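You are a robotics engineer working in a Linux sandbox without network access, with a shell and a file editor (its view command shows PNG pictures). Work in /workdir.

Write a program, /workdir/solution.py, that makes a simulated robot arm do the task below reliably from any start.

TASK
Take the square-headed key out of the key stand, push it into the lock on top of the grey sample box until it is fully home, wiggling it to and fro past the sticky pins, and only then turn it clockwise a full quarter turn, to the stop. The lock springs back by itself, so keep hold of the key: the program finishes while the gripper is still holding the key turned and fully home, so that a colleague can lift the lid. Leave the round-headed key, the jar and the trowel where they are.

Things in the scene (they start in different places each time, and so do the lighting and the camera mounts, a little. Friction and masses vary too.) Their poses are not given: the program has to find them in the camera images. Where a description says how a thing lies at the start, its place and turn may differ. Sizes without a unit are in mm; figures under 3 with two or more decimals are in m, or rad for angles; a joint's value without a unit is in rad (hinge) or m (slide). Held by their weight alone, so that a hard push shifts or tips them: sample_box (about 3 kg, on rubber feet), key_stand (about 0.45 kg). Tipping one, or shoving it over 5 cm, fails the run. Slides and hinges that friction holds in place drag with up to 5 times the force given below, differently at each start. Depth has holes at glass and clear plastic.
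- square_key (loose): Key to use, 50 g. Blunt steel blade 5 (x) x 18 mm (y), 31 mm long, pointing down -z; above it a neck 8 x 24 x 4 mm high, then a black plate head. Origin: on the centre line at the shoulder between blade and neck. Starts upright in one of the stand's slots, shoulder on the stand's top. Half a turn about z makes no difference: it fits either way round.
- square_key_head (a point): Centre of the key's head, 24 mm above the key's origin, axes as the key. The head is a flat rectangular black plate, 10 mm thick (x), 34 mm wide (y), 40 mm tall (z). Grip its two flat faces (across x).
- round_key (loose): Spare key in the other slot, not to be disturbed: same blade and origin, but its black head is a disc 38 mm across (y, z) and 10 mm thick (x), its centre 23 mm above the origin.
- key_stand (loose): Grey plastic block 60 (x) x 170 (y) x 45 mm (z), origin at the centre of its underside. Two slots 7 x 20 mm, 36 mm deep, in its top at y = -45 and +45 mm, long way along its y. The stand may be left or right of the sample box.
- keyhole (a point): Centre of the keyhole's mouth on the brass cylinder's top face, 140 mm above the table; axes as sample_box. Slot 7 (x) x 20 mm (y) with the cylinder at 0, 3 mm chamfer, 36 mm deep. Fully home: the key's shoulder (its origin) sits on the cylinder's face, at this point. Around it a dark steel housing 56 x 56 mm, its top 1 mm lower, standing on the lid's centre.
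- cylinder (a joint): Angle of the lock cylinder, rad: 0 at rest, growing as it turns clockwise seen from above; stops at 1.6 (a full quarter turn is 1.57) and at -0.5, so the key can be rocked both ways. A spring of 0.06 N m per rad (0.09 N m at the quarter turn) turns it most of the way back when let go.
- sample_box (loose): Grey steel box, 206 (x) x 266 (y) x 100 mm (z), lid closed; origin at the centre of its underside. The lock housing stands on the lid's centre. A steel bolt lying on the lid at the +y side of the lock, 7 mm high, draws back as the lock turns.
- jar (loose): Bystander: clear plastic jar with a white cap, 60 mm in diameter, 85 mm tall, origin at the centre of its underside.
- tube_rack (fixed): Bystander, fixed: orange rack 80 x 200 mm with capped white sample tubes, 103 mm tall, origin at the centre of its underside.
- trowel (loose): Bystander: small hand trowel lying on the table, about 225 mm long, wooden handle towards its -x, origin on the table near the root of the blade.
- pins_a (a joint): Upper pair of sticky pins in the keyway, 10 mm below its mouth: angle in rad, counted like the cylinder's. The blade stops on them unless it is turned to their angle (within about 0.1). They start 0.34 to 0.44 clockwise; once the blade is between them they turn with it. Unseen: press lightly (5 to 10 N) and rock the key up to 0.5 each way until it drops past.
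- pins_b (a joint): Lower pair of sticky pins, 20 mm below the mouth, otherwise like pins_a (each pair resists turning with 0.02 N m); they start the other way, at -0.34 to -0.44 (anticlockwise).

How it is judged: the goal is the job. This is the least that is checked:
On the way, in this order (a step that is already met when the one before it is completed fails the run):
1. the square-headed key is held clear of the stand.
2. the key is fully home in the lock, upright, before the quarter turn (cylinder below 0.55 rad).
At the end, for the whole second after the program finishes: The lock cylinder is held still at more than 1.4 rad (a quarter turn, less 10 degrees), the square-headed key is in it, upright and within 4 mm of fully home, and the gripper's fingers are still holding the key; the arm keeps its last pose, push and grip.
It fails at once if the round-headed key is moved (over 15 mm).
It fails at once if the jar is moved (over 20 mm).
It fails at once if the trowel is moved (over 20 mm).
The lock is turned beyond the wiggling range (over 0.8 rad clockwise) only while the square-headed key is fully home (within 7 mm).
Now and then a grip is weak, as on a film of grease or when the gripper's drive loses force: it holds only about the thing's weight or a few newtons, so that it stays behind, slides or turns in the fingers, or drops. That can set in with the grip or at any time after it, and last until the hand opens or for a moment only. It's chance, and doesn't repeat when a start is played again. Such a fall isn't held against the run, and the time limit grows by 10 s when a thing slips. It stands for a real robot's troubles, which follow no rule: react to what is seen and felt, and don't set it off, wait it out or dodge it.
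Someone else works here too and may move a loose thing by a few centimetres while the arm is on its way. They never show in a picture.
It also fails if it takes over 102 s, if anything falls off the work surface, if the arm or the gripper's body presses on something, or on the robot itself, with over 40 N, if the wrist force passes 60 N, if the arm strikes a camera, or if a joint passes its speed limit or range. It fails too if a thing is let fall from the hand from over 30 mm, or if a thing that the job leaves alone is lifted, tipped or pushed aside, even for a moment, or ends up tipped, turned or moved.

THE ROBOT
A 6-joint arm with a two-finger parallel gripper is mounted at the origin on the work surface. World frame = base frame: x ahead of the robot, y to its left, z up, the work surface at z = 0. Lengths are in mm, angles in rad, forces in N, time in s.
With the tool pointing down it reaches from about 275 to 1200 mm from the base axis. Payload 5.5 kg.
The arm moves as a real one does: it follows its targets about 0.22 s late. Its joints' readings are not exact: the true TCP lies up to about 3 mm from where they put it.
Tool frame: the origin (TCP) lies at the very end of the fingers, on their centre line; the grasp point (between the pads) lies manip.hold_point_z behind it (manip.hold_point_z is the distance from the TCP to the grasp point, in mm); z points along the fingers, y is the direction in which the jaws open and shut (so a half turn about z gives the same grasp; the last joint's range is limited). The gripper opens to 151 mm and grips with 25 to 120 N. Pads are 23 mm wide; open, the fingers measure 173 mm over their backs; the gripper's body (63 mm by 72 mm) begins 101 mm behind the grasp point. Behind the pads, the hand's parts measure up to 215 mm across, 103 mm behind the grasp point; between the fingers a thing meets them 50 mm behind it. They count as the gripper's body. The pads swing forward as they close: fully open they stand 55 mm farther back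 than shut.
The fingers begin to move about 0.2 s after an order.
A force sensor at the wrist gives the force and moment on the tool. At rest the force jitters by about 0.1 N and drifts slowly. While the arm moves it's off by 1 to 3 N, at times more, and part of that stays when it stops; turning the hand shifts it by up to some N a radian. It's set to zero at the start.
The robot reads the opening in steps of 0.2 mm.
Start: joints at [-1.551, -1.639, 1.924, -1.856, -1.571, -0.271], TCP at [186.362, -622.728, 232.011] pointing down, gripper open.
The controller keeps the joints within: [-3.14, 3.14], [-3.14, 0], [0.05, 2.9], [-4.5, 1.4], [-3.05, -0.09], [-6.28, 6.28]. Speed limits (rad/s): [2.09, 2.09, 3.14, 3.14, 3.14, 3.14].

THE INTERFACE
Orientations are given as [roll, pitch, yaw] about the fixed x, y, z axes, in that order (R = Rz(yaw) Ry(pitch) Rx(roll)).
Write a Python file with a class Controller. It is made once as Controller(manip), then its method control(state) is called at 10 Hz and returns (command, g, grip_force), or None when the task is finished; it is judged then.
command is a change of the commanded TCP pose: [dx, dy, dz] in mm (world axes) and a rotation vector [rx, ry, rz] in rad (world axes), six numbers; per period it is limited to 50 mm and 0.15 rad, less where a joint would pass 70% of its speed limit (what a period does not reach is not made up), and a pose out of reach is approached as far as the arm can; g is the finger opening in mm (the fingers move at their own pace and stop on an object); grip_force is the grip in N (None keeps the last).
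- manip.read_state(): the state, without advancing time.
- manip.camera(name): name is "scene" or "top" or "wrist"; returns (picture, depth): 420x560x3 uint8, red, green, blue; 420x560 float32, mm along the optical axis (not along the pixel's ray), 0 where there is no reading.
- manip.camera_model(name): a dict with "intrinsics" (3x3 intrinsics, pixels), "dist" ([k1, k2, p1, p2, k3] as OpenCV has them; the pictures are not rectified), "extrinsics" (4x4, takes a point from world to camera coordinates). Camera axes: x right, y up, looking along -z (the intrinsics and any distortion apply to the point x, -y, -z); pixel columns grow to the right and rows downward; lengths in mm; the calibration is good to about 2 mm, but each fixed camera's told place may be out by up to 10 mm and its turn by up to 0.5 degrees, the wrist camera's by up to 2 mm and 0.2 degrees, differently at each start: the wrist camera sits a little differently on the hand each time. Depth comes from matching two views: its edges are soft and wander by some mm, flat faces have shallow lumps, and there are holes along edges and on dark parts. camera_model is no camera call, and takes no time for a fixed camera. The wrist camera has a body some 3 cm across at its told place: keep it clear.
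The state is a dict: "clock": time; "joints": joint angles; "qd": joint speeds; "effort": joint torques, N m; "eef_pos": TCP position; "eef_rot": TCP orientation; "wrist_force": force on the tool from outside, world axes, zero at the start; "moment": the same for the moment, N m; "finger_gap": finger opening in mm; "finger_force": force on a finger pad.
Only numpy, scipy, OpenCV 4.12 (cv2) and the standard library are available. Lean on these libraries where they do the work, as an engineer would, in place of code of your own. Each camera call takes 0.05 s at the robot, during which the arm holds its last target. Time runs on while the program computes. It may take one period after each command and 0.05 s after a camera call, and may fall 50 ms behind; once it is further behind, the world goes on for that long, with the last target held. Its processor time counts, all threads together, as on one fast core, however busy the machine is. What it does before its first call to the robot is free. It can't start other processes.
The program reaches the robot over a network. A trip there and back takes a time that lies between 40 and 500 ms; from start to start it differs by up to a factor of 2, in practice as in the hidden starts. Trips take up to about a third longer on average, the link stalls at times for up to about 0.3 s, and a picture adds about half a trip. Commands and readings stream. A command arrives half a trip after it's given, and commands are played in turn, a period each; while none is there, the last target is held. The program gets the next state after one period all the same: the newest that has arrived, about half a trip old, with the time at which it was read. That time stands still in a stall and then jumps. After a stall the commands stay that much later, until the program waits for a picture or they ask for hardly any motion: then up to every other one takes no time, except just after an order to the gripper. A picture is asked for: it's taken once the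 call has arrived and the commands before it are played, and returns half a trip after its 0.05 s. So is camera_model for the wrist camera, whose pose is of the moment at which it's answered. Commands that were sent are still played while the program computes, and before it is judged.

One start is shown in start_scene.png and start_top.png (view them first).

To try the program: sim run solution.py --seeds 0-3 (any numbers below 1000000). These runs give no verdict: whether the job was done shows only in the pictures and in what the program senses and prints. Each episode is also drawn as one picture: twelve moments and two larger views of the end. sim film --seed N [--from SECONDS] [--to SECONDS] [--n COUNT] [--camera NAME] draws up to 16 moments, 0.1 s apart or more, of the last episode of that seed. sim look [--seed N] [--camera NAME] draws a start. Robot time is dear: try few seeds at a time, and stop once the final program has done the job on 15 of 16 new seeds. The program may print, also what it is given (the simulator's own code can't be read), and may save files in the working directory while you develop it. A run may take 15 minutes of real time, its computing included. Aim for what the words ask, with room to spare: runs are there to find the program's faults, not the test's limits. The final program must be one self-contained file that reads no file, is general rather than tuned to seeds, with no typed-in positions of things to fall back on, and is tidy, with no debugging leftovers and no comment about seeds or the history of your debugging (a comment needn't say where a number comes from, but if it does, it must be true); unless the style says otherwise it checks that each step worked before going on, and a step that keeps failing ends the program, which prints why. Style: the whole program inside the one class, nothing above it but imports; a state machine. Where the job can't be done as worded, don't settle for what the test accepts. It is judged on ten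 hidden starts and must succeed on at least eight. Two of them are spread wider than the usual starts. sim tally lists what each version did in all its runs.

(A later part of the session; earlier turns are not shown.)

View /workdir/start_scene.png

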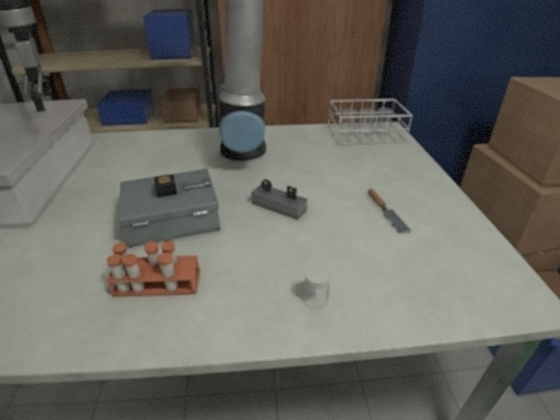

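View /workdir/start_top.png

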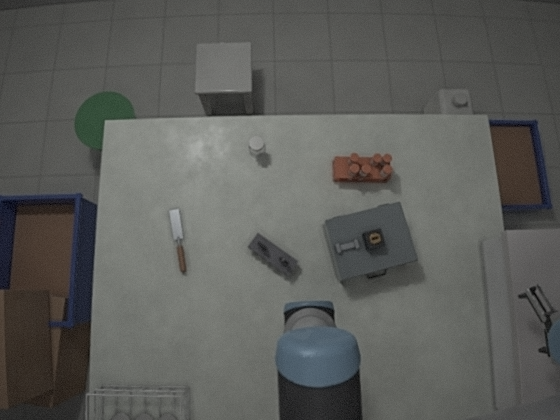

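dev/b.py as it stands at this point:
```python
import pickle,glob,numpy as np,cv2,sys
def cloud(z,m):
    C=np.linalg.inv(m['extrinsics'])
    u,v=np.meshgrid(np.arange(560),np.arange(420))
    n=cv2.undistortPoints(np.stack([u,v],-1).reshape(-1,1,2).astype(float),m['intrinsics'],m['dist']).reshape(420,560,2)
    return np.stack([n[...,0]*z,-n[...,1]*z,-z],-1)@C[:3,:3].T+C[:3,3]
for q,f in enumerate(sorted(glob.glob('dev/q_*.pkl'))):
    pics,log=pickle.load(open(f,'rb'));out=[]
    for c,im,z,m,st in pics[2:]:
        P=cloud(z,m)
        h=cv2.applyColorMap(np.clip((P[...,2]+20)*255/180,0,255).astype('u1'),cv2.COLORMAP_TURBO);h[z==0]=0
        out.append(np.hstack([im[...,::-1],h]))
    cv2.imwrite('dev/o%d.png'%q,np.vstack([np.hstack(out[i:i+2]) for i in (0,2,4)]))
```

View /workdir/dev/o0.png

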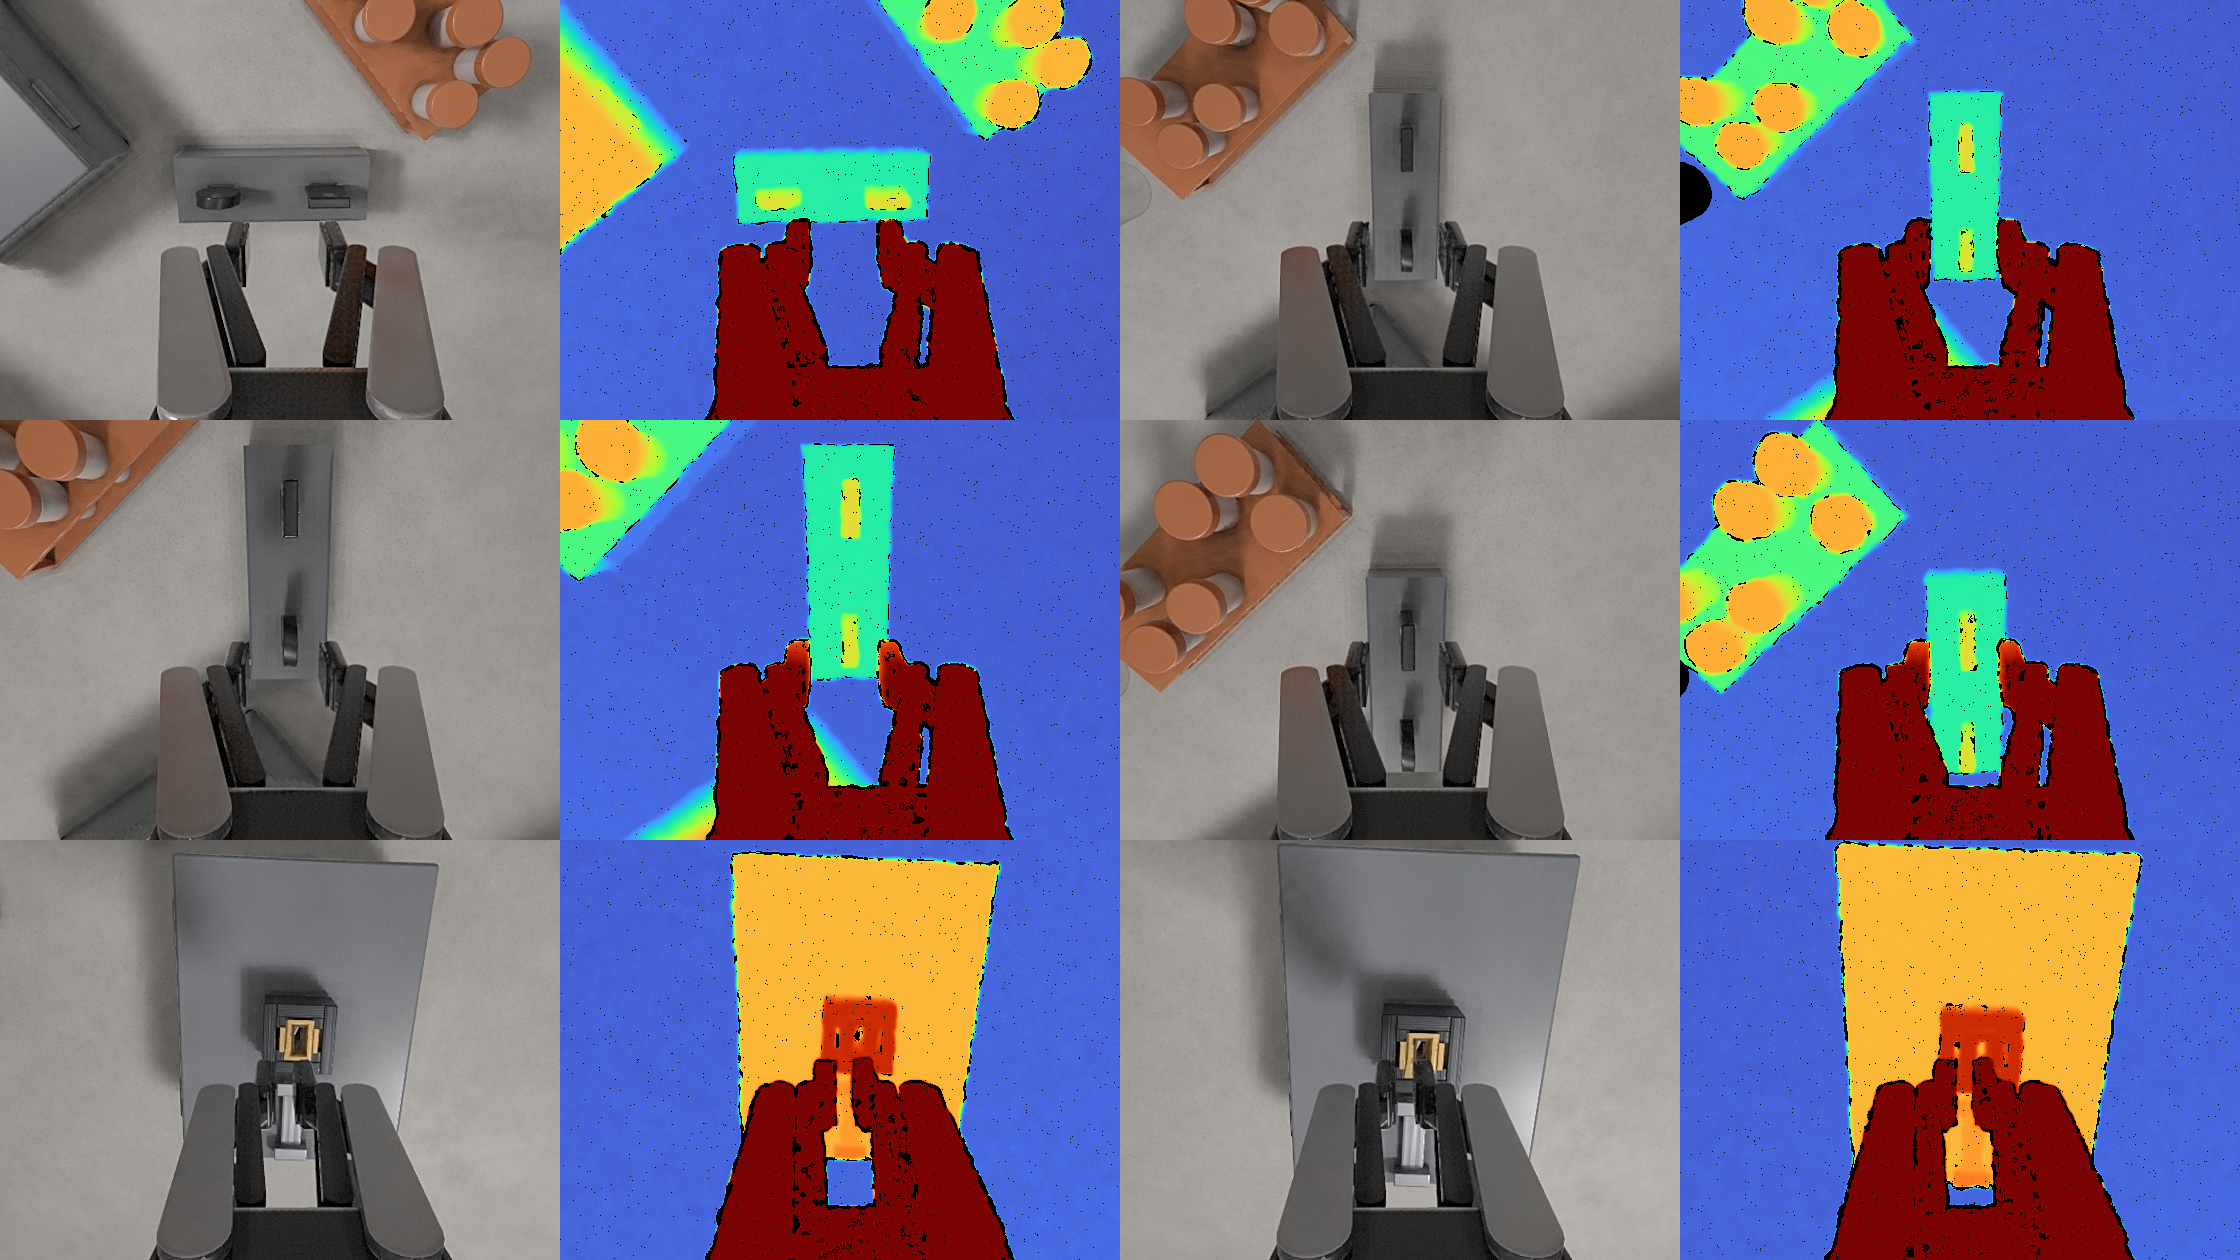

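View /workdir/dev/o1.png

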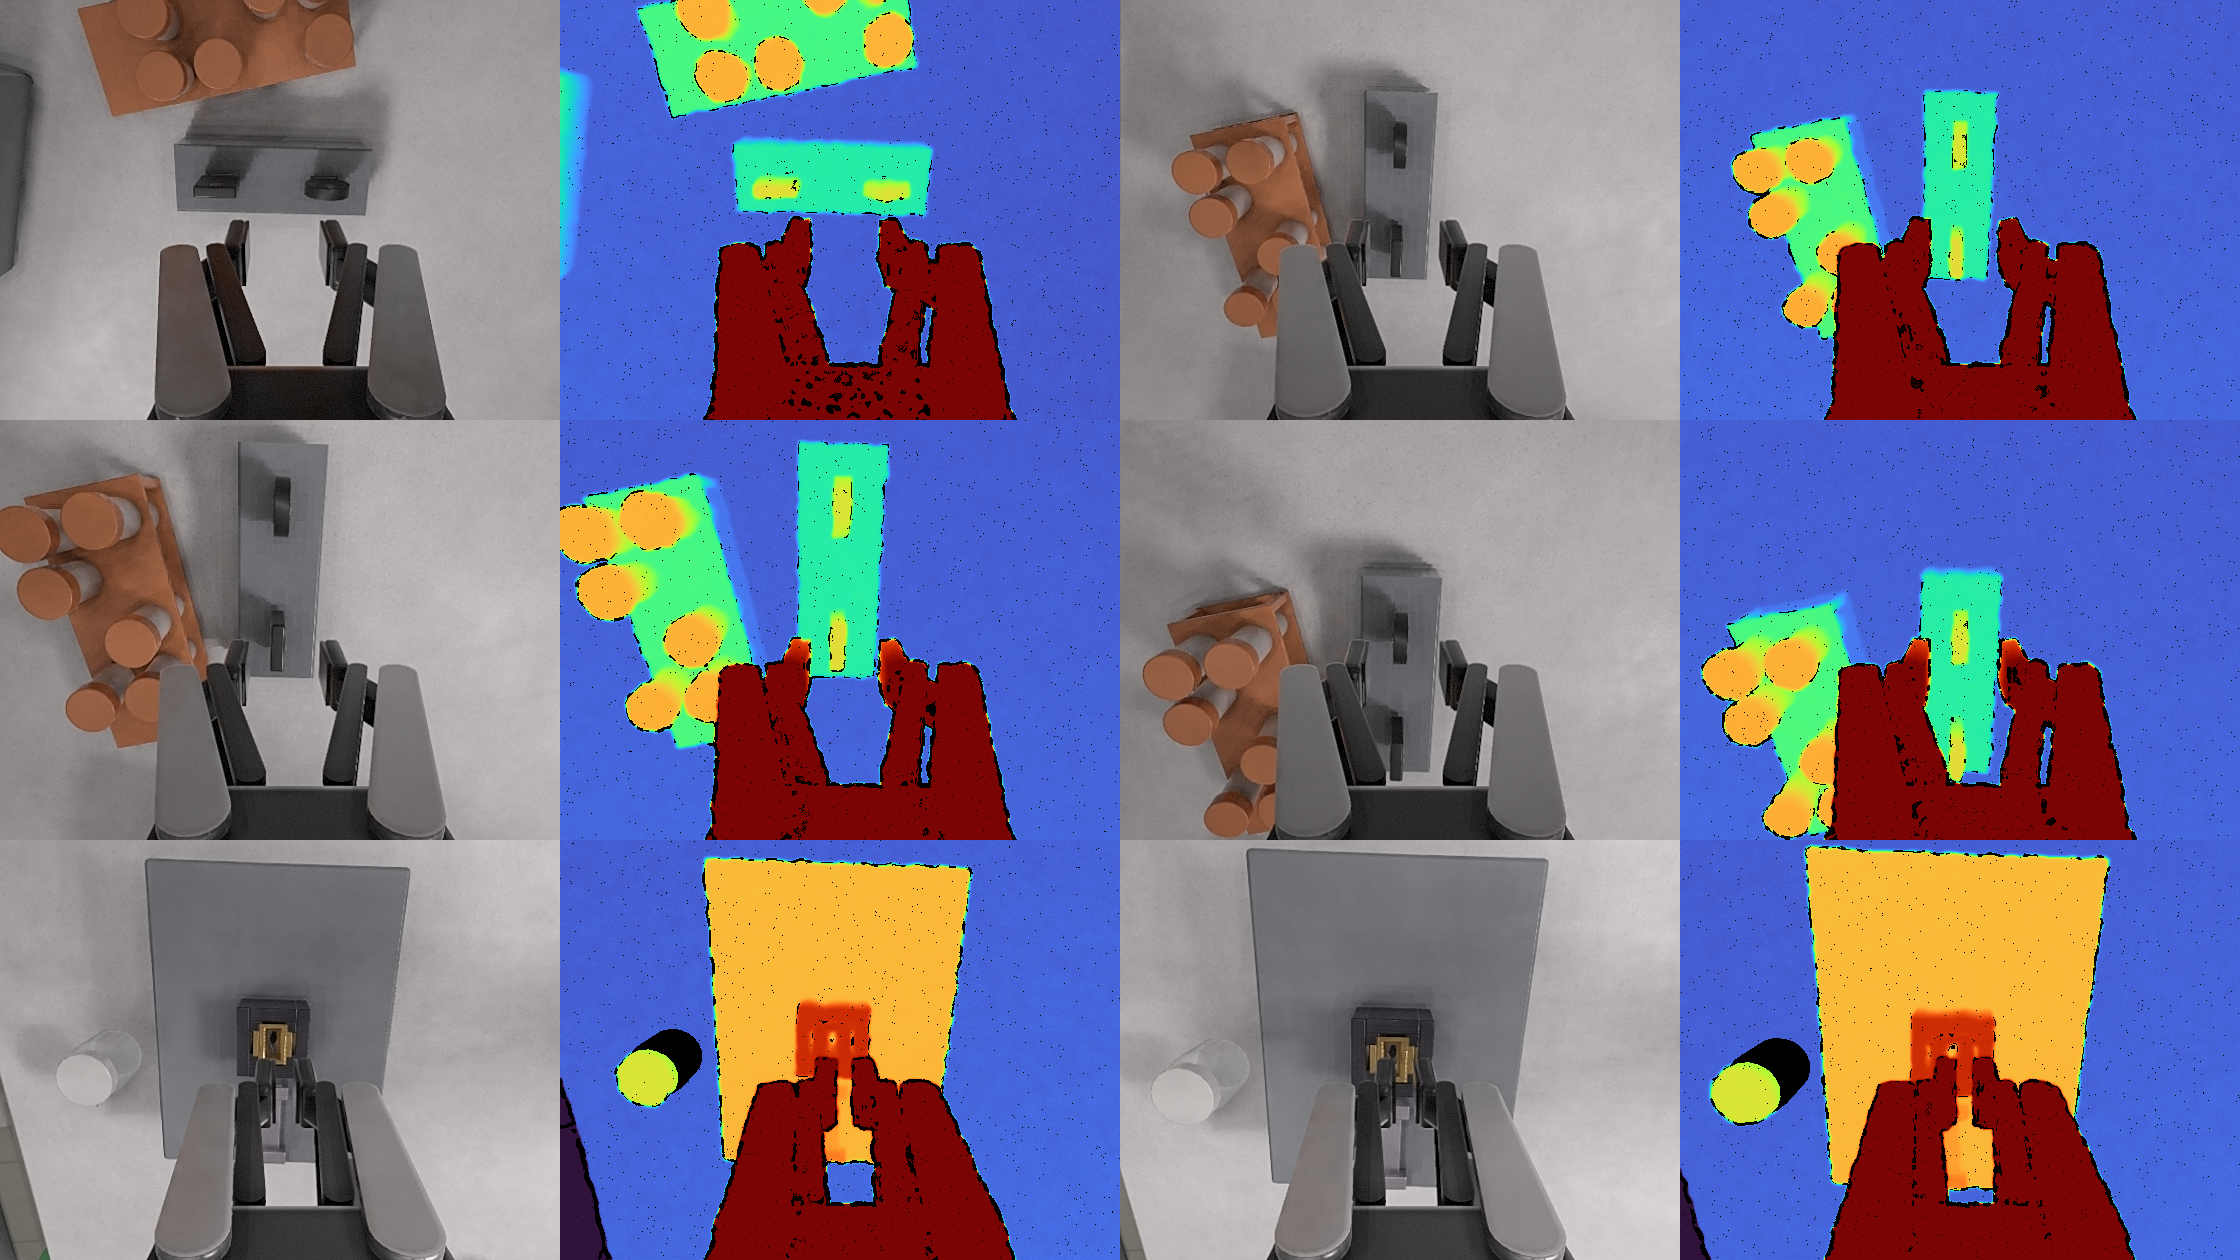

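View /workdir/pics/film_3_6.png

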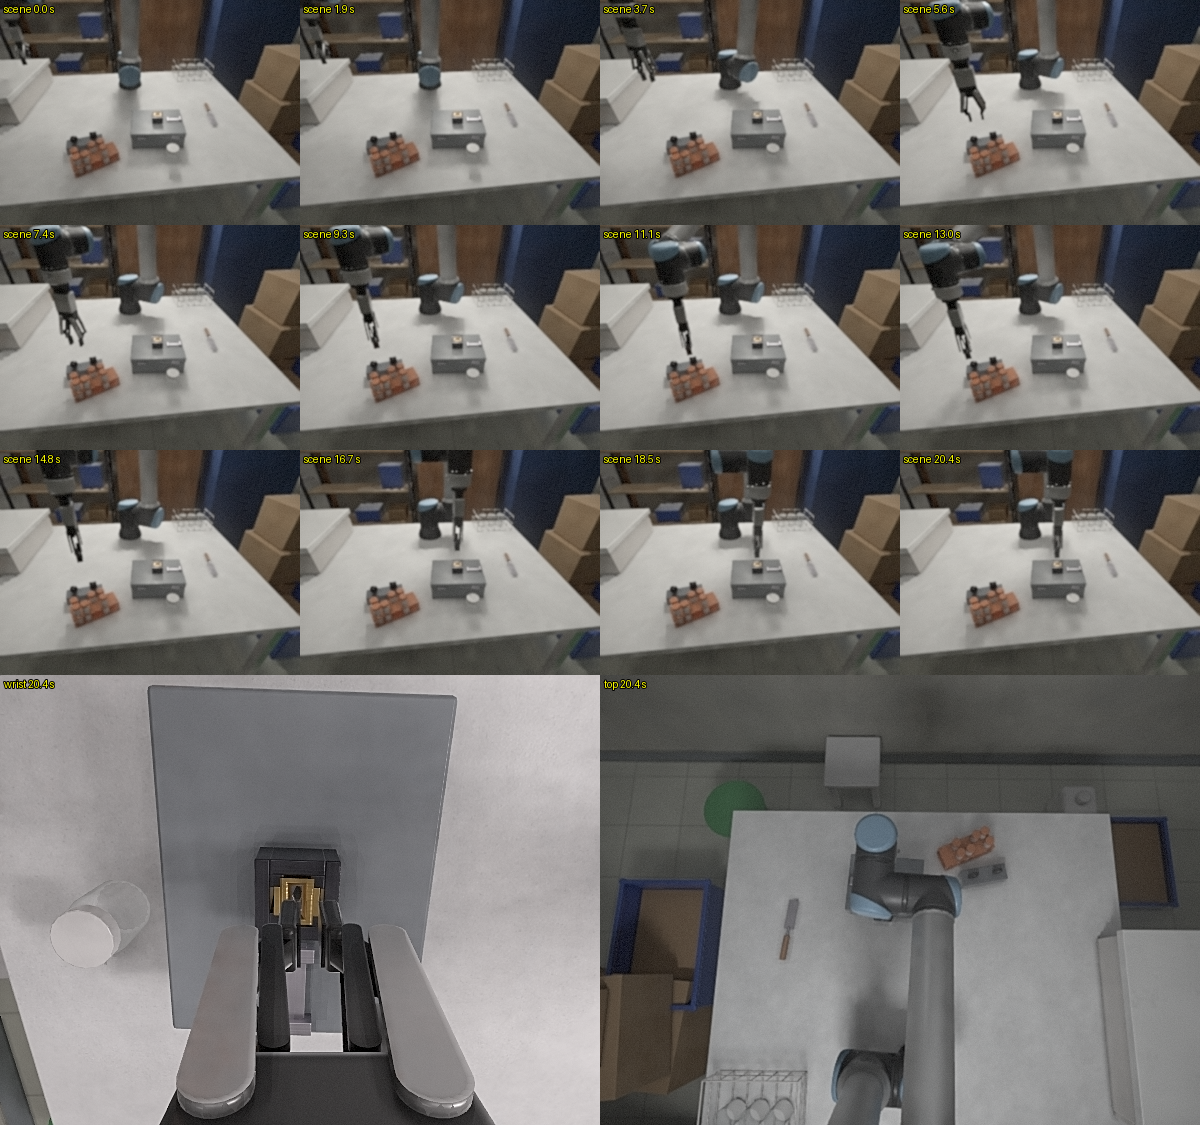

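```bash
cd /workdir; cat > dev/c.py <<'E'
import pickle,glob,numpy as np,cv2,sys
exec(open('dev/b.py').read().split('for q')[0])
from scipy.spatial.transform import Rotation as R
np.set_printoptions(precision=2,suppress=True)
rows=[];rows2=[]
for q,f in enumerate(sorted(glob.glob('dev/q_*.pkl'))):
    pics,log=pickle.load(open(f,'rb'));out=[];o2=[]
    c0=pics[2][4]['eef_pos'];a=pics[2][4]['eef_rot'][2]
    for c,im,z,m,st in pics[2:]:
        T=np.eye(4);T[:3,:3]=R.from_euler('xyz',st['eef_rot']).as_matrix();T[:3,3]=st['eef_pos']
        print((np.linalg.inv(T)@np.linalg.inv(m['extrinsics']))[:3].ravel())
        P=cloud(z,m)[z>0]
        print([ (h,np.median(P[abs(P[:,2]-h)<5,2]).round(2)) for h in (0,45,100,139) if (abs(P[:,2]-h)<5).sum()>1000])
    for c,im,z,m,st in pics[2:6]:
        P=(cloud(z,m)[z>0]-c0*[1,1,0])@R.from_euler('z',a).as_matrix()
        P=P[(abs(P[:,0])<20)&(abs(P[:,1])<90)&(P[:,2]>40)&(P[:,2]<100)]
        I=np.full((240,720,3),255,'u1');I[(399.9-P[:,2]*4).astype(int),(P[:,1]*4+360).astype(int)]=0
        I[399-89*4,::4]=(0,0,255)
        out.append(I)
    rows.append(np.vstack(out))
    for i in (2,4,6,7):
        im=pics[i][1][...,::-1]
        x0,y0=(180,130) 
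        o2.append(cv2.resize(im[y0:y0+160,x0+30:x0+190],None,fx=3,fy=3,interpolation=cv2.INTER_CUBIC))
    rows2.append(np.hstack(o2))
cv2.imwrite('dev/o.png',np.hstack(rows));cv2.imwrite('dev/o1.png',np.vstack(rows2))
pics,log=pickle.load(open(f,'rb'))
P=cloud(pics[0][2],pics[0][3])[pics[0][2]>0]
for y in range(-800,-400,40):
    print(y,[int(np.percentile(P[k,2],90)) if (k:=(abs(P[:,1]-y)<20)&(abs(P[:,0]-x)<25)).sum() else None for x in range(100,700,50)])
print(np.round(np.diff([s['clock'] for s in log]),2))
E
python3 dev/c.py
```

View /workdir/dev/o.png

View /workdir/dev/o1.png

```text
[   0.      0.95    0.32   85.79    1.     -0.     -0.     -5.44   -0.
    0.32   -0.95 -223.89]
[(0, np.float64(-0.0)), (45, np.float64(44.93)), (100, np.float64(101.61))]
[   0.      0.95    0.32   85.79    1.     -0.     -0.     -5.43   -0.
    0.32   -0.95 -223.91]
[(0, np.float64(0.67)), (45, np.float64(45.55)), (100, np.float64(103.37))]
[   0.      0.95    0.32   85.79    1.     -0.     -0.     -5.44   -0.
    0.32   -0.95 -223.91]
[(0, np.float64(0.33)), (45, np.float64(44.97)), (100, np.float64(103.06))]
[   0.      0.95    0.32   85.8     1.     -0.     -0.     -5.44   -0.
    0.32   -0.95 -223.92]
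[(0, np.float64(0.28)), (45, np.float64(45.57)), (100, np.float64(103.25))]
[   0.      0.95    0.32   85.79    1.     -0.     -0.     -5.44   -0.
    0.32   -0.95 -223.91]
[(0, np.float64(1.22)), (100, np.float64(101.21)), (139, np.float64(140.09))]
[   0.      0.95    0.32   85.79    1.     -0.     -0.     -5.44   -0.
    0.32   -0.95 -223.91]
[(0, np.float64(0.89)), (100, np.float64(100.9)), (139, np.float64(139.94))]
[   0.      0.95    0.32   85.79    1.     -0.     -0.     -5.44   -0.
    0.32   -0.95 -223.91]
[(0, np.float64(-0.61)), (45, np.float64(44.46)), (100, np.float64(102.6))]
[   0.      0.95    0.32   85.78    1.     -0.     -0.     -5.44   -0.
    0.32   -0.95 -223.91]
[(0, np.float64(0.25)), (45, np.float64(45.13)), (100, np.float64(103.1))]
[   0.      0.95    0.32   85.79    1.     -0.     -0.     -5.44   -0.
    0.32   -0.95 -223.91]
[(0, np.float64(0.06)), (45, np.float64(44.75)), (100, np.float64(102.81))]
[   0.      0.95    0.32   85.8     1.     -0.     -0.     -5.44   -0.
    0.32   -0.95 -223.91]
[(0, np.float64(-0.03)), (45, np.float64(45.32)), (100, np.float64(103.35))]
[   0.      0.95    0.32   85.79    1.     -0.     -0.     -5.44   -0.
    0.32   -0.95 -223.91]
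[(0, np.float64(0.85)), (100, np.float64(100.74)), (139, np.float64(139.74))]
[   0.      0.95    0.32   85.8     1.     -0.     -0.     -5.43   -0.
    0.32   -0.95 -223.91]
[(0, np.float64(0.53)), (100, np.float64(100.41)), (139, np.float64(139.46))]
-800 [None, None, 212, 199, 197, 198, 198, 200, -52, None, -102, None]
-760 [None, None, 247, 205, 198, 197, 199, 197, 9, 7, 2, 1]
-720 [204, 208, 260, 246, 203, 198, 198, 196, 16, 13, 11, 13]
-680 [205, 198, 213, 282, 203, 198, 198, 194, 13, 14, 10, 13]
-640 [193, 192, 196, 318, 196, 195, 194, 191, 14, 11, 14, 13]
-600 [13, 13, 459, 366, 351, 13, 13, 12, 13, 12, 13, 12]
-560 [13, 11, 444, 354, 15, 12, 15, 13, 11, 13, 12, 15]
-520 [13, 11, 13, 12, 15, 14, 18, 13, 12, 13, 12, 11]
-480 [659, 657, 659, 638, 14, 15, 13, 11, 10, 13, 13, 13]
-440 [682, 672, 671, 14, 13, 14, 12, 10, 11, 11, 13, 13]
[1.42 0.09 0.12 0.08 0.1  0.07 0.13 0.09 0.12 0.09 0.08 0.1  0.11 0.11
 0.08 0.12 0.08 0.12 0.07 0.11 0.11 0.09 0.07 0.14 0.08 0.11 0.09 0.11
 0.1  0.1  0.1  0.08 0.12 0.1  0.09 0.12 0.08 1.11 0.13 0.09 0.1  0.07
 0.13 0.05 0.12 0.11 0.09 0.12 0.11 0.09 0.11 0.08 0.12 0.11 0.08 0.1
 0.11 0.11 0.1  0.09 0.1  1.12 0.12 0.09 0.11 0.08 0.12 0.1  0.07 0.12
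 1.14 0.11 0.1  0.11 0.03 0.17 0.09 0.1  0.02 1.25 0.1  0.08 0.09 0.13
 0.12 0.09 0.08 0.08 0.08 0.16 0.1  0.   0.   0.29 0.11 0.11 0.08 0.11
 0.07 0.11 0.12 0.09 0.06 0.17 1.15 0.   0.22 0.07 0.13 0.1  0.09 0.08
 0.13]
```

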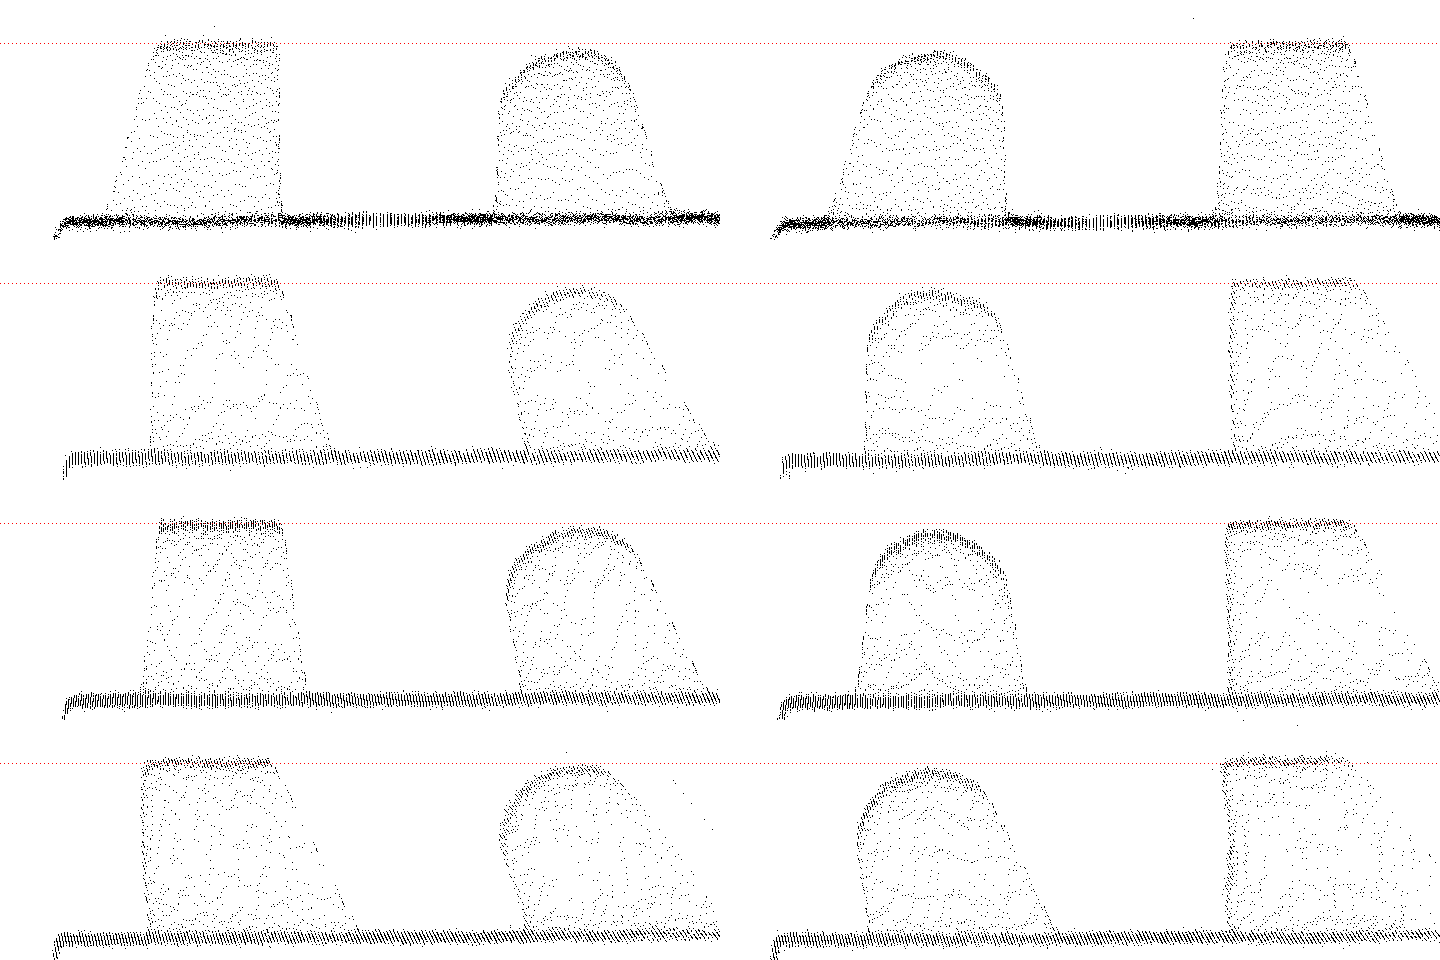

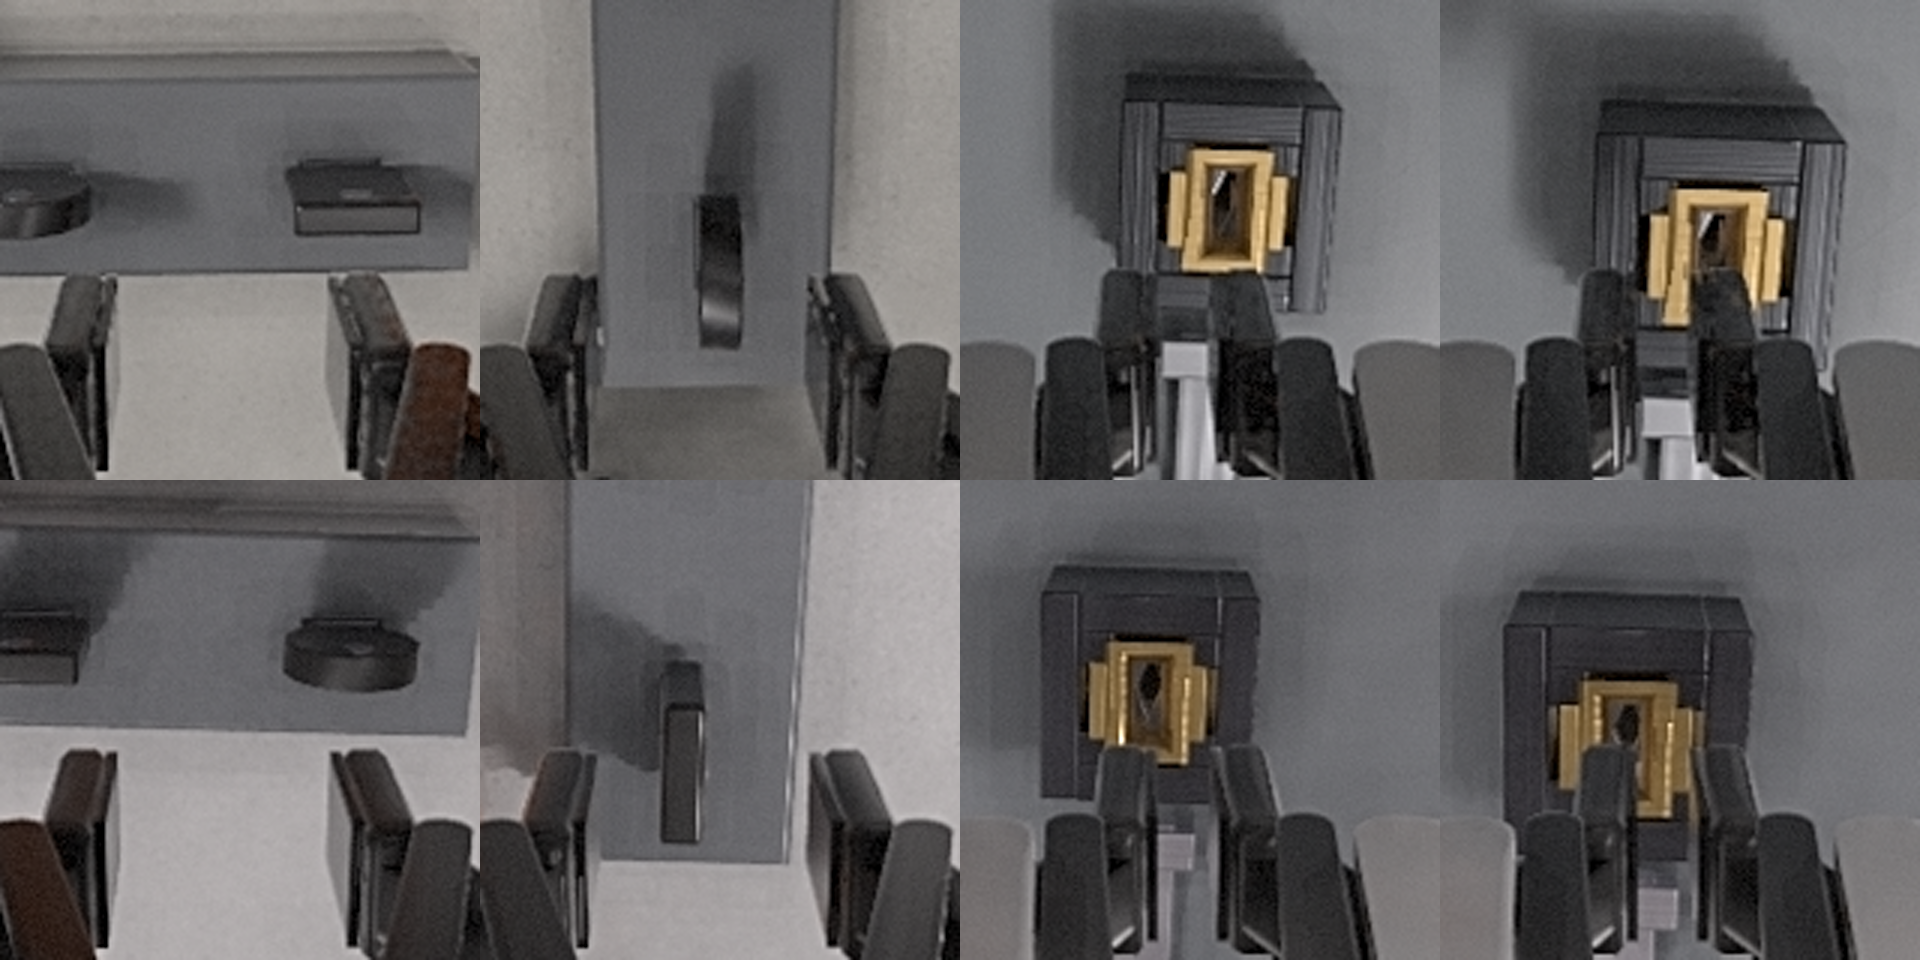

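```bash
cd /workdir; cat > dev/core.py <<'E'
import cv2
import numpy as np
from scipy.optimize import least_squares
from scipy.spatial.transform import Rotation


class Controller:
    def __init__(self, manip):
        self.manip = manip
        self.models = {}
        self.gap, self.grip = 30.0, 60.0
        self.steps = self.run()

    def control(self, state):
        self.now = state
        command = next(self.steps, None)
        return None if command is None else (command, self.gap, self.grip)

    @staticmethod
    def down(yaw):
        return Rotation.from_euler("xyz", [np.pi, 0.0, yaw])

    @staticmethod
    def axes(yaw):
        c, s = np.cos(yaw), np.sin(yaw)
        return np.array([[c, -s, 0], [s, c, 0], [0, 0, 1.0]])

    def step(self, pos, rot):
        command = np.r_[pos - self.pos, (rot * self.rot.inv()).as_rotvec()]
        self.pos, self.rot = np.array(pos, float), rot
        yield command

    def wait(self, n):
        for _ in range(n):
            yield np.zeros(6)

    def move(self, pos, rot=None, speed=450.0):
        start, rot0 = self.pos, self.rot
        shift = np.asarray(pos, float) - start
        turn = np.zeros(3) if rot is None else (rot * rot0.inv()).as_rotvec()
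        n = int(max(3, 15.7 * np.linalg.norm(shift) / speed, 13 * np.linalg.norm(turn), .55*np.sqrt(np.linalg.norm(shift)))) + 1
        for f in (1 - np.cos(np.linspace(0, np.pi, n + 1)[1:])) / 2
:           yield from self.step(start + f * shift, Rotation.from_rotvec(f * turn) * rot0)

    def shot(self, name):
        if name not in self.models:
            model = self.manip.camera_model(name)
            pose = np.linalg.inv(model["extrinsics"])
            if name == "wrist":
                pose = np.linalg.inv(self.tool_pose(self.manip.read_state())) @ pose
            grid = np.stack(np.meshgrid(np.arange(560.0), np.arange(420.0)), -1)
            n = cv2.undistortPoints(grid.reshape(-1, 1, 2), model["intrinsics"], model["dist"]).reshape(420, 560, 2)
            self.models[name] = pose, np.dstack([n[..., 0], -n[..., 1], -np.ones((420, 560))])
        pose, rays = self.models[name]
        rgb, depth = self.manip.camera(name)
        self.now = self.manip.read_state()
        if name == "wrist":
            pose = self.tool_pose(self.now) @ pose
        rays = rays @ pose[:3, :3].T
        points = pose[:3, 3] + rays * np.where(depth > 0, depth, np.nan)[..., None]
        return dict(rgb=rgb.astype(np.float32), points=points, rays=rays, eye=pose[:3, 3])

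    @staticmethod
    def tool_pose(state):
        pose = np.eye(4)
        pose[:3, :3] = Rotation.from_euler("xyz", state["eef_rot"]).as_matrix()
        pose[:3, 3] = state["eef_pos"]
        return pose

    def match_block(self, view, height, size, lo, hi, yaws):
        cell = 5.0
        shape = np.ceil((np.subtract(hi, lo)) / cell).astype(int)
        p, rgb = view["points"].reshape(-1, 3), view["rgb"].reshape(-1, 3)
        keep = (p[:, :2] > lo).all(1) & (p[:, :2] < hi).all(1) & (p[:, 2] < height + 55)
        p, rgb = p[keep], rgb[keep]
        grey = rgb[:, 0] < 1.3 * rgb[:, 2] + 5
        vote = np.where(~grey | (p[:, 2] < height - 15), -1.0, 1.0 * (p[:, 2] < height + 15))
        index = np.ravel_multi_index(((p[:, :2] - lo) / cell).astype(int).T, shape)
        count = np.maximum(np.bincount(index, None, shape.prod()), 1)
        grid = (np.bincount(index, vote, shape.prod()) / count).reshape(shape).astype(np.float32)
        half = int((np.hypot(*size) / 2 + 20) / cell)
        offsets = np.mgrid[-half:half + 1, -half:half + 1].transpose(1, 2, 0) * cell
        best = (-np.inf, None, None)
        for yaw in yaws:
            out = (abs(offsets @ self.axes(yaw)[:2, :2]) - np.divide(size, 2)).max(-1)
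            inside, ring = out < 0, (out >= 0) & (out < 20)
            kernel = (inside / inside.sum() - 0.5 * ring / ring.sum()).astype(np.float32)
            score = cv2.filter2D(grid, -1, kernel, borderType=cv2.BORDER_CONSTANT)
            if score.max() > best[0]:
                ij = np.unravel_index(score.argmax(), shape)
                best = (score.max(), lo + (np.array(ij) + 0.5) * cell, yaw)
        return best

    @staticmethod
    def on_plane(view, mask, z):
        rays = view["rays"][mask]
        return view["eye"] + rays * ((z - view["eye"][2]) / rays[:, 2:])

    def fit_block(self, view, height, size, xy, yaw):
        p = view["points"]
        out = (abs((p[..., :2] - xy) @ self.axes(yaw)[:2, :2]) - np.divide(size, 2)).max(-1)
        z = p[..., 2]
        top = np.median(z[(out < -5) & (abs(z - height) < 10)])
        face = (out < 12) & (abs(z - top) < 4)
        kernel = np.ones((3, 3), np.uint8)
        face = cv2.morphologyEx(face.astype(np.uint8), cv2.MORPH_CLOSE, kernel)
        lower = cv2.dilate((z < top - 6).astype(np.uint8), np.ones((7, 7), np.uint8))
        rim = (face > cv2.erode(face, kernel)) & (lower > 0) & (out > -12)
        edge = self.on_plane(view, rim, top)[:, :2]

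        def residual(q):
            return (abs((edge - q[:2]) @ self.axes(q[2])[:2, :2]) - np.divide(size, 2)).max(-1) - q[3]
        q = least_squares(residual, [*xy, yaw, 0], loss="soft_l1", x_scale=[1, 1, 0.01, 1]).x
        print('  block', q.round(3), top.round(2), len(edge), np.std(residual(q)).round(2))
        return np.r_[q[:2], top], q[2]

    def find_key(self, view, xy):
        score, xy, yaw = self.match_block(view, 45, (60, 170), xy - 170, xy + 170, np.arange(-1.57, 1.57, 0.06))
        centre, yaw = self.fit_block(view, 45, (60, 170), xy, yaw)
        p = (view["points"].reshape(-1, 3) - centre) @ self.axes(yaw)
        heads = []
        for y in (-45, 45):
            q = p[(abs(p[:, 0]) < 10) & (abs(p[:, 1] - y) < 24) & (p[:, 2] > 25) & (p[:, 2] < 50)] - [0, y, 0]
            prof = [np.percentile(q[(abs(q[:, 1] - c) < 2), 2], 85) for c in (-12, 0, 12)]
            sag = prof[1] - (prof[0] + prof[2]) / 2
            top = q[q[:, 2] > prof[1] - 3]
            mid = np.percentile(top, [2, 98], axis=0).mean(0)
            print('  head', y, np.round(prof, 1), round(sag, 2), mid.round(2))
            heads.append((sag, centre + self.axes(yaw) @ [mid[0], y + mid[1], 0]))
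        return min(heads, key=lambda h: h[0])[1], yaw

    def find_lock(self, view, xy):
        score, xy, yaw = self.match_block(view, 100, (206, 266), xy - 220, xy + 220, np.arange(-1.57, 1.57, 0.06))
        centre, yaw = self.fit_block(view, 100, (206, 266), xy, yaw)
        p = (view["points"] - centre) @ self.axes(yaw)
        top = centre[2] + 1 + np.median(p[(abs(p[..., :2]).max(-1) < 26) & (abs(p[..., 2] - 39) < 4), 2])
        r, g, b = view["rgb"].transpose(2, 0, 1)
        brass = (r > 1.35 * b + 8) & (g > 1.15 * b + 4)
        q = (self.on_plane(view, brass, top) - centre) @ self.axes(yaw)
        q = q[abs(q[:, :2]).max(1) < 26]
        lo, hi = np.percentile(q, [1, 99], axis=0)
        print('  lock', score, lo.round(2), hi.round(2), len(q))
        return centre + self.axes(yaw) @ ((lo + hi) / 2), yaw

    def look(self):
        yield from self.wait(4)
        return self.shot("wrist")

    def run(self):
        self.pos = np.array(self.now["eef_pos"]); self.rot = Rotation.from_euler("xyz", self.now["eef_rot"])
        view = self.shot("top")
        lo, hi, yaws = np.array([200., -600]), np.array([1100., 700]), np.arange(-1.57, 1.57, 0.06)
        _, box, by = self.match_block(view, 100, (206, 266), lo, hi, yaws)
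        _, stand, sy = self.match_block(view, 45, (60, 170), lo, hi, yaws)
        yield from self.move(self.pos + [0, 0, 60])
        yield from self.move([*stand, 260], self.down(sy - np.pi / 2))
        yield from self.move([*(stand + self.axes(sy)[:2, 1] * 30), 150])
        key, sy = self.find_key((yield from self.look()), stand)
        yield from self.move(key + [0, 0, 60], self.down(sy - np.pi / 2))
        key, sy = self.find_key((yield from self.look()), stand)
        yield from self.move(key + [0, 0, 10], self.down(sy - np.pi / 2), 80)
        yield from self.look()
        self.gap = 0
        yield from self.wait(12)
        yield from self.look()
        yield from self.move(key + [0, 0, 55], None, 80)
        yield from self.look()
        yield from self.move([*key[:2], 215])
        yield from self.move([*(box + self.axes(by)[:2, 1] * 25), 215], self.down(by - np.pi / 2))
        lock, by = self.find_lock((yield from self.look()), box)
        yield from self.move(lock + self.axes(by)[:, 1] * 20 + [0, 0, 50], self.down(by - np.pi / 2))
        lock, by = self.find_lock((yield from self.look()), box)
        yield from self.move(lock + [0, 0, 46], self.down(by - np.pi / 2))
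        yield from self.look()
        f0 = self.now["wrist_force"]
        print('lock', lock, by)
        ang = 0
        def press(zmin):
            while self.pos[2] > zmin and (self.now["wrist_force"] - f0)[2] < 4:
                yield from self.step(self.pos - [0, 0, .2], self.rot)
            yield from self.wait(8)
        yield from self.move(lock + [0, 0, 34], None, 10)
        yield from press(lock[2] + 27)
        yield from self.look()
        for target, zmin in ((.45, 17), (-.45, 6)):
            for ang in np.arange(ang, target, np.sign(target) * .025):
                yield from self.step(self.pos, self.down(by - np.pi / 2 - ang))
            yield from self.wait(5)
            yield from press(lock[2] + zmin)
            yield from self.look()
        if self.pos[2] < lock[2] + 14:
            for ang in np.arange(ang, 1.75, .04):
                yield from self.step(self.pos, self.down(by - np.pi / 2 - ang))
        yield from self.look()
E
python3 - <<'E'
s=open('/workdir/dev/core.py').read().replace("/ 2\n:           yield","/ 2:\n            yield")
open('/workdir/dev/core.py','w').write(s)
E
cat > dev/rec.py <<'E'

import pickle as _pk, time as _t
_Base = Controller
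class _M:
    def __init__(s,m): s.m=m; s.pics=[]; s.models={}; s.hold_point_z=m.hold_point_z; s.owner=None
    def read_state(s): return s.m.read_state()
    def camera_model(s,n):
        r=s.m.camera_model(n); s.models[n]=(r,s.m.read_state()); return r
    def camera(s,n):
        r=s.m.camera(n); s.pics.append((n,r[0],r[1].astype('f4'),s.m.read_state(),getattr(s.owner,'phase',''))); return r
class Controller(_Base):
    def __init__(s,m):
        s._m=_M(m); s._m.owner=s; s._log=[]; s._f='/workdir/dev/r_%d.pkl'%(_t.time()*100); s._n=0; _Base.__init__(s,s._m)
    def _save(s): _pk.dump((s._m.pics,s._m.models,s._log),open(s._f,'wb'))
    def control(s,st):
        try: r=_Base.control(s,st)
        except Exception:
            import traceback; print(traceback.format_exc()); r=None
        s._log.append((st,s.pos.copy(),s.rot.as_euler('xyz'),s.gap,getattr(s,'phase','')))
        if len(s._log)==1: print(s._f)
        if r is None: s._save()
        elif len(s._log)%10==0: _pk.dump(s._log,open(s._f+'.log','wb')) if False else None
        return r
E
cat > dev/go.sh <<'E'
cd /workdir; cat $1 dev/rec.py > dev/run.py; sim run dev/run.py --seeds $2
E
cat > dev/show.py <<'E'
import pickle,sys,numpy as np,cv2,glob
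from scipy.spatial.transform import Rotation as R
np.set_printoptions(precision=2,suppress=True,linewidth=200)
f=sys.argv[1]
pics,models,log=pickle.load(open(f,'rb'))
if len(sys.argv)>2:
    a,b,k=map(float,sys.argv[2:5])
    for st,p,e,g,ph in log[::int(k)]:
        if a<=st['clock']<=b: print('%.2f %s'%(st['clock'],ph),p,'%.3f'%e[2],'|',st['eef_pos']-p,'%.3f'%st['eef_rot'][2],'F',st['wrist_force'],'M',np.round(st['moment']*1000).astype(int),'%.1f %.0f'%(st['finger_gap'],st['finger_force']))
out=[]
for n,im,z,st,ph in pics:
    if n!='wrist':continue
    c=cv2.resize(im[160:340,220:360,::-1],None,fx=2,fy=2,interpolation=cv2.INTER_CUBIC).copy()
    cv2.putText(c,'%.1f %s'%(st['clock'],ph),(2,14),0,.5,(0,255,255))
    d=cv2.applyColorMap(np.clip((z[160:340,220:360]-190)*255/100,0,255).astype('u1'),cv2.COLORMAP_TURBO)
    out.append(np.vstack([c,cv2.resize(d,None,fx=2,fy=2,interpolation=cv2.INTER_NEAREST)]))
out=out[-14:]
while len(out)%7:out.append(out[0]*0)
cv2.imwrite('dev/o.png',np.vstack([np.hstack(out[i:i+7]) for i in range(0,len(out),7)]))
E
sh dev/go.sh dev/core.py 0; python3 dev/show.py $(ls dev/r_*.pkl|tail -1) 8 100 2
```

View /workdir/dev/o.png

```text
seed 0: stopped at 20.89 s: the force at the wrist passed 60 N (20.89 s, 0.78 s of it while the program computed)
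  peaks (forces smoothed over 0.04 s; joint_speed as a share of its limit): {'wrist_N': 60.05, 'joint_speed': 0.57}
  printed:
    /workdir/dev/r_179922479297.pkl
      block [548.405 -51.791   0.635  -1.873] 45.65 557 1.13
      head -45 [43.7 44.1 44.1] 0.21 [-0.26 -0.1  43.23]
      head 45 [38.9 42.1 38.8] 3.24 [-0.99 -0.14 40.87]
      block [549.743 -52.554   0.637  -1.207] 45.45 370 1.28
      head -45 [43.8 44.1 44.2] 0.06 [-0.7  -0.57 43.16]
      head 45 [37.9 42.2 39.3] 3.63 [4.000e-02 3.300e-01 4.121e+01]
      block [ 4.35381e+02  2.29828e+02 -3.00000e-01 -3.49200e+00] 101.27 702 0.65
      lock 0.76397806 [-16.24 -17.66  39.99] [15.1  16.62 39.99] 1570
      block [ 4.35495e+02  2.28958e+02 -2.95000e-01 -3.50000e+00] 100.85 729 1.17
      lock 0.7257596 [-16.2  -17.79  40.04] [15.36 24.17 40.04] 1936
    lock [436.02450376 232.13005931 140.89111088] -0.295336699432009
seed 0 drawn, picture: /workdir/pics/film_4_0.png
1 run
ls: cannot access 'dev/r_*.pkl': No such file or directory
Traceback (most recent call last):
  File "/workdir/dev/show.py", line 5, in <module>
    pics,models,log=pickle.load(open(f,'rb'))
                                ~~~~^^^^^^^^
FileNotFoundError: [Errno 2] No such file or directory: '8'
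```

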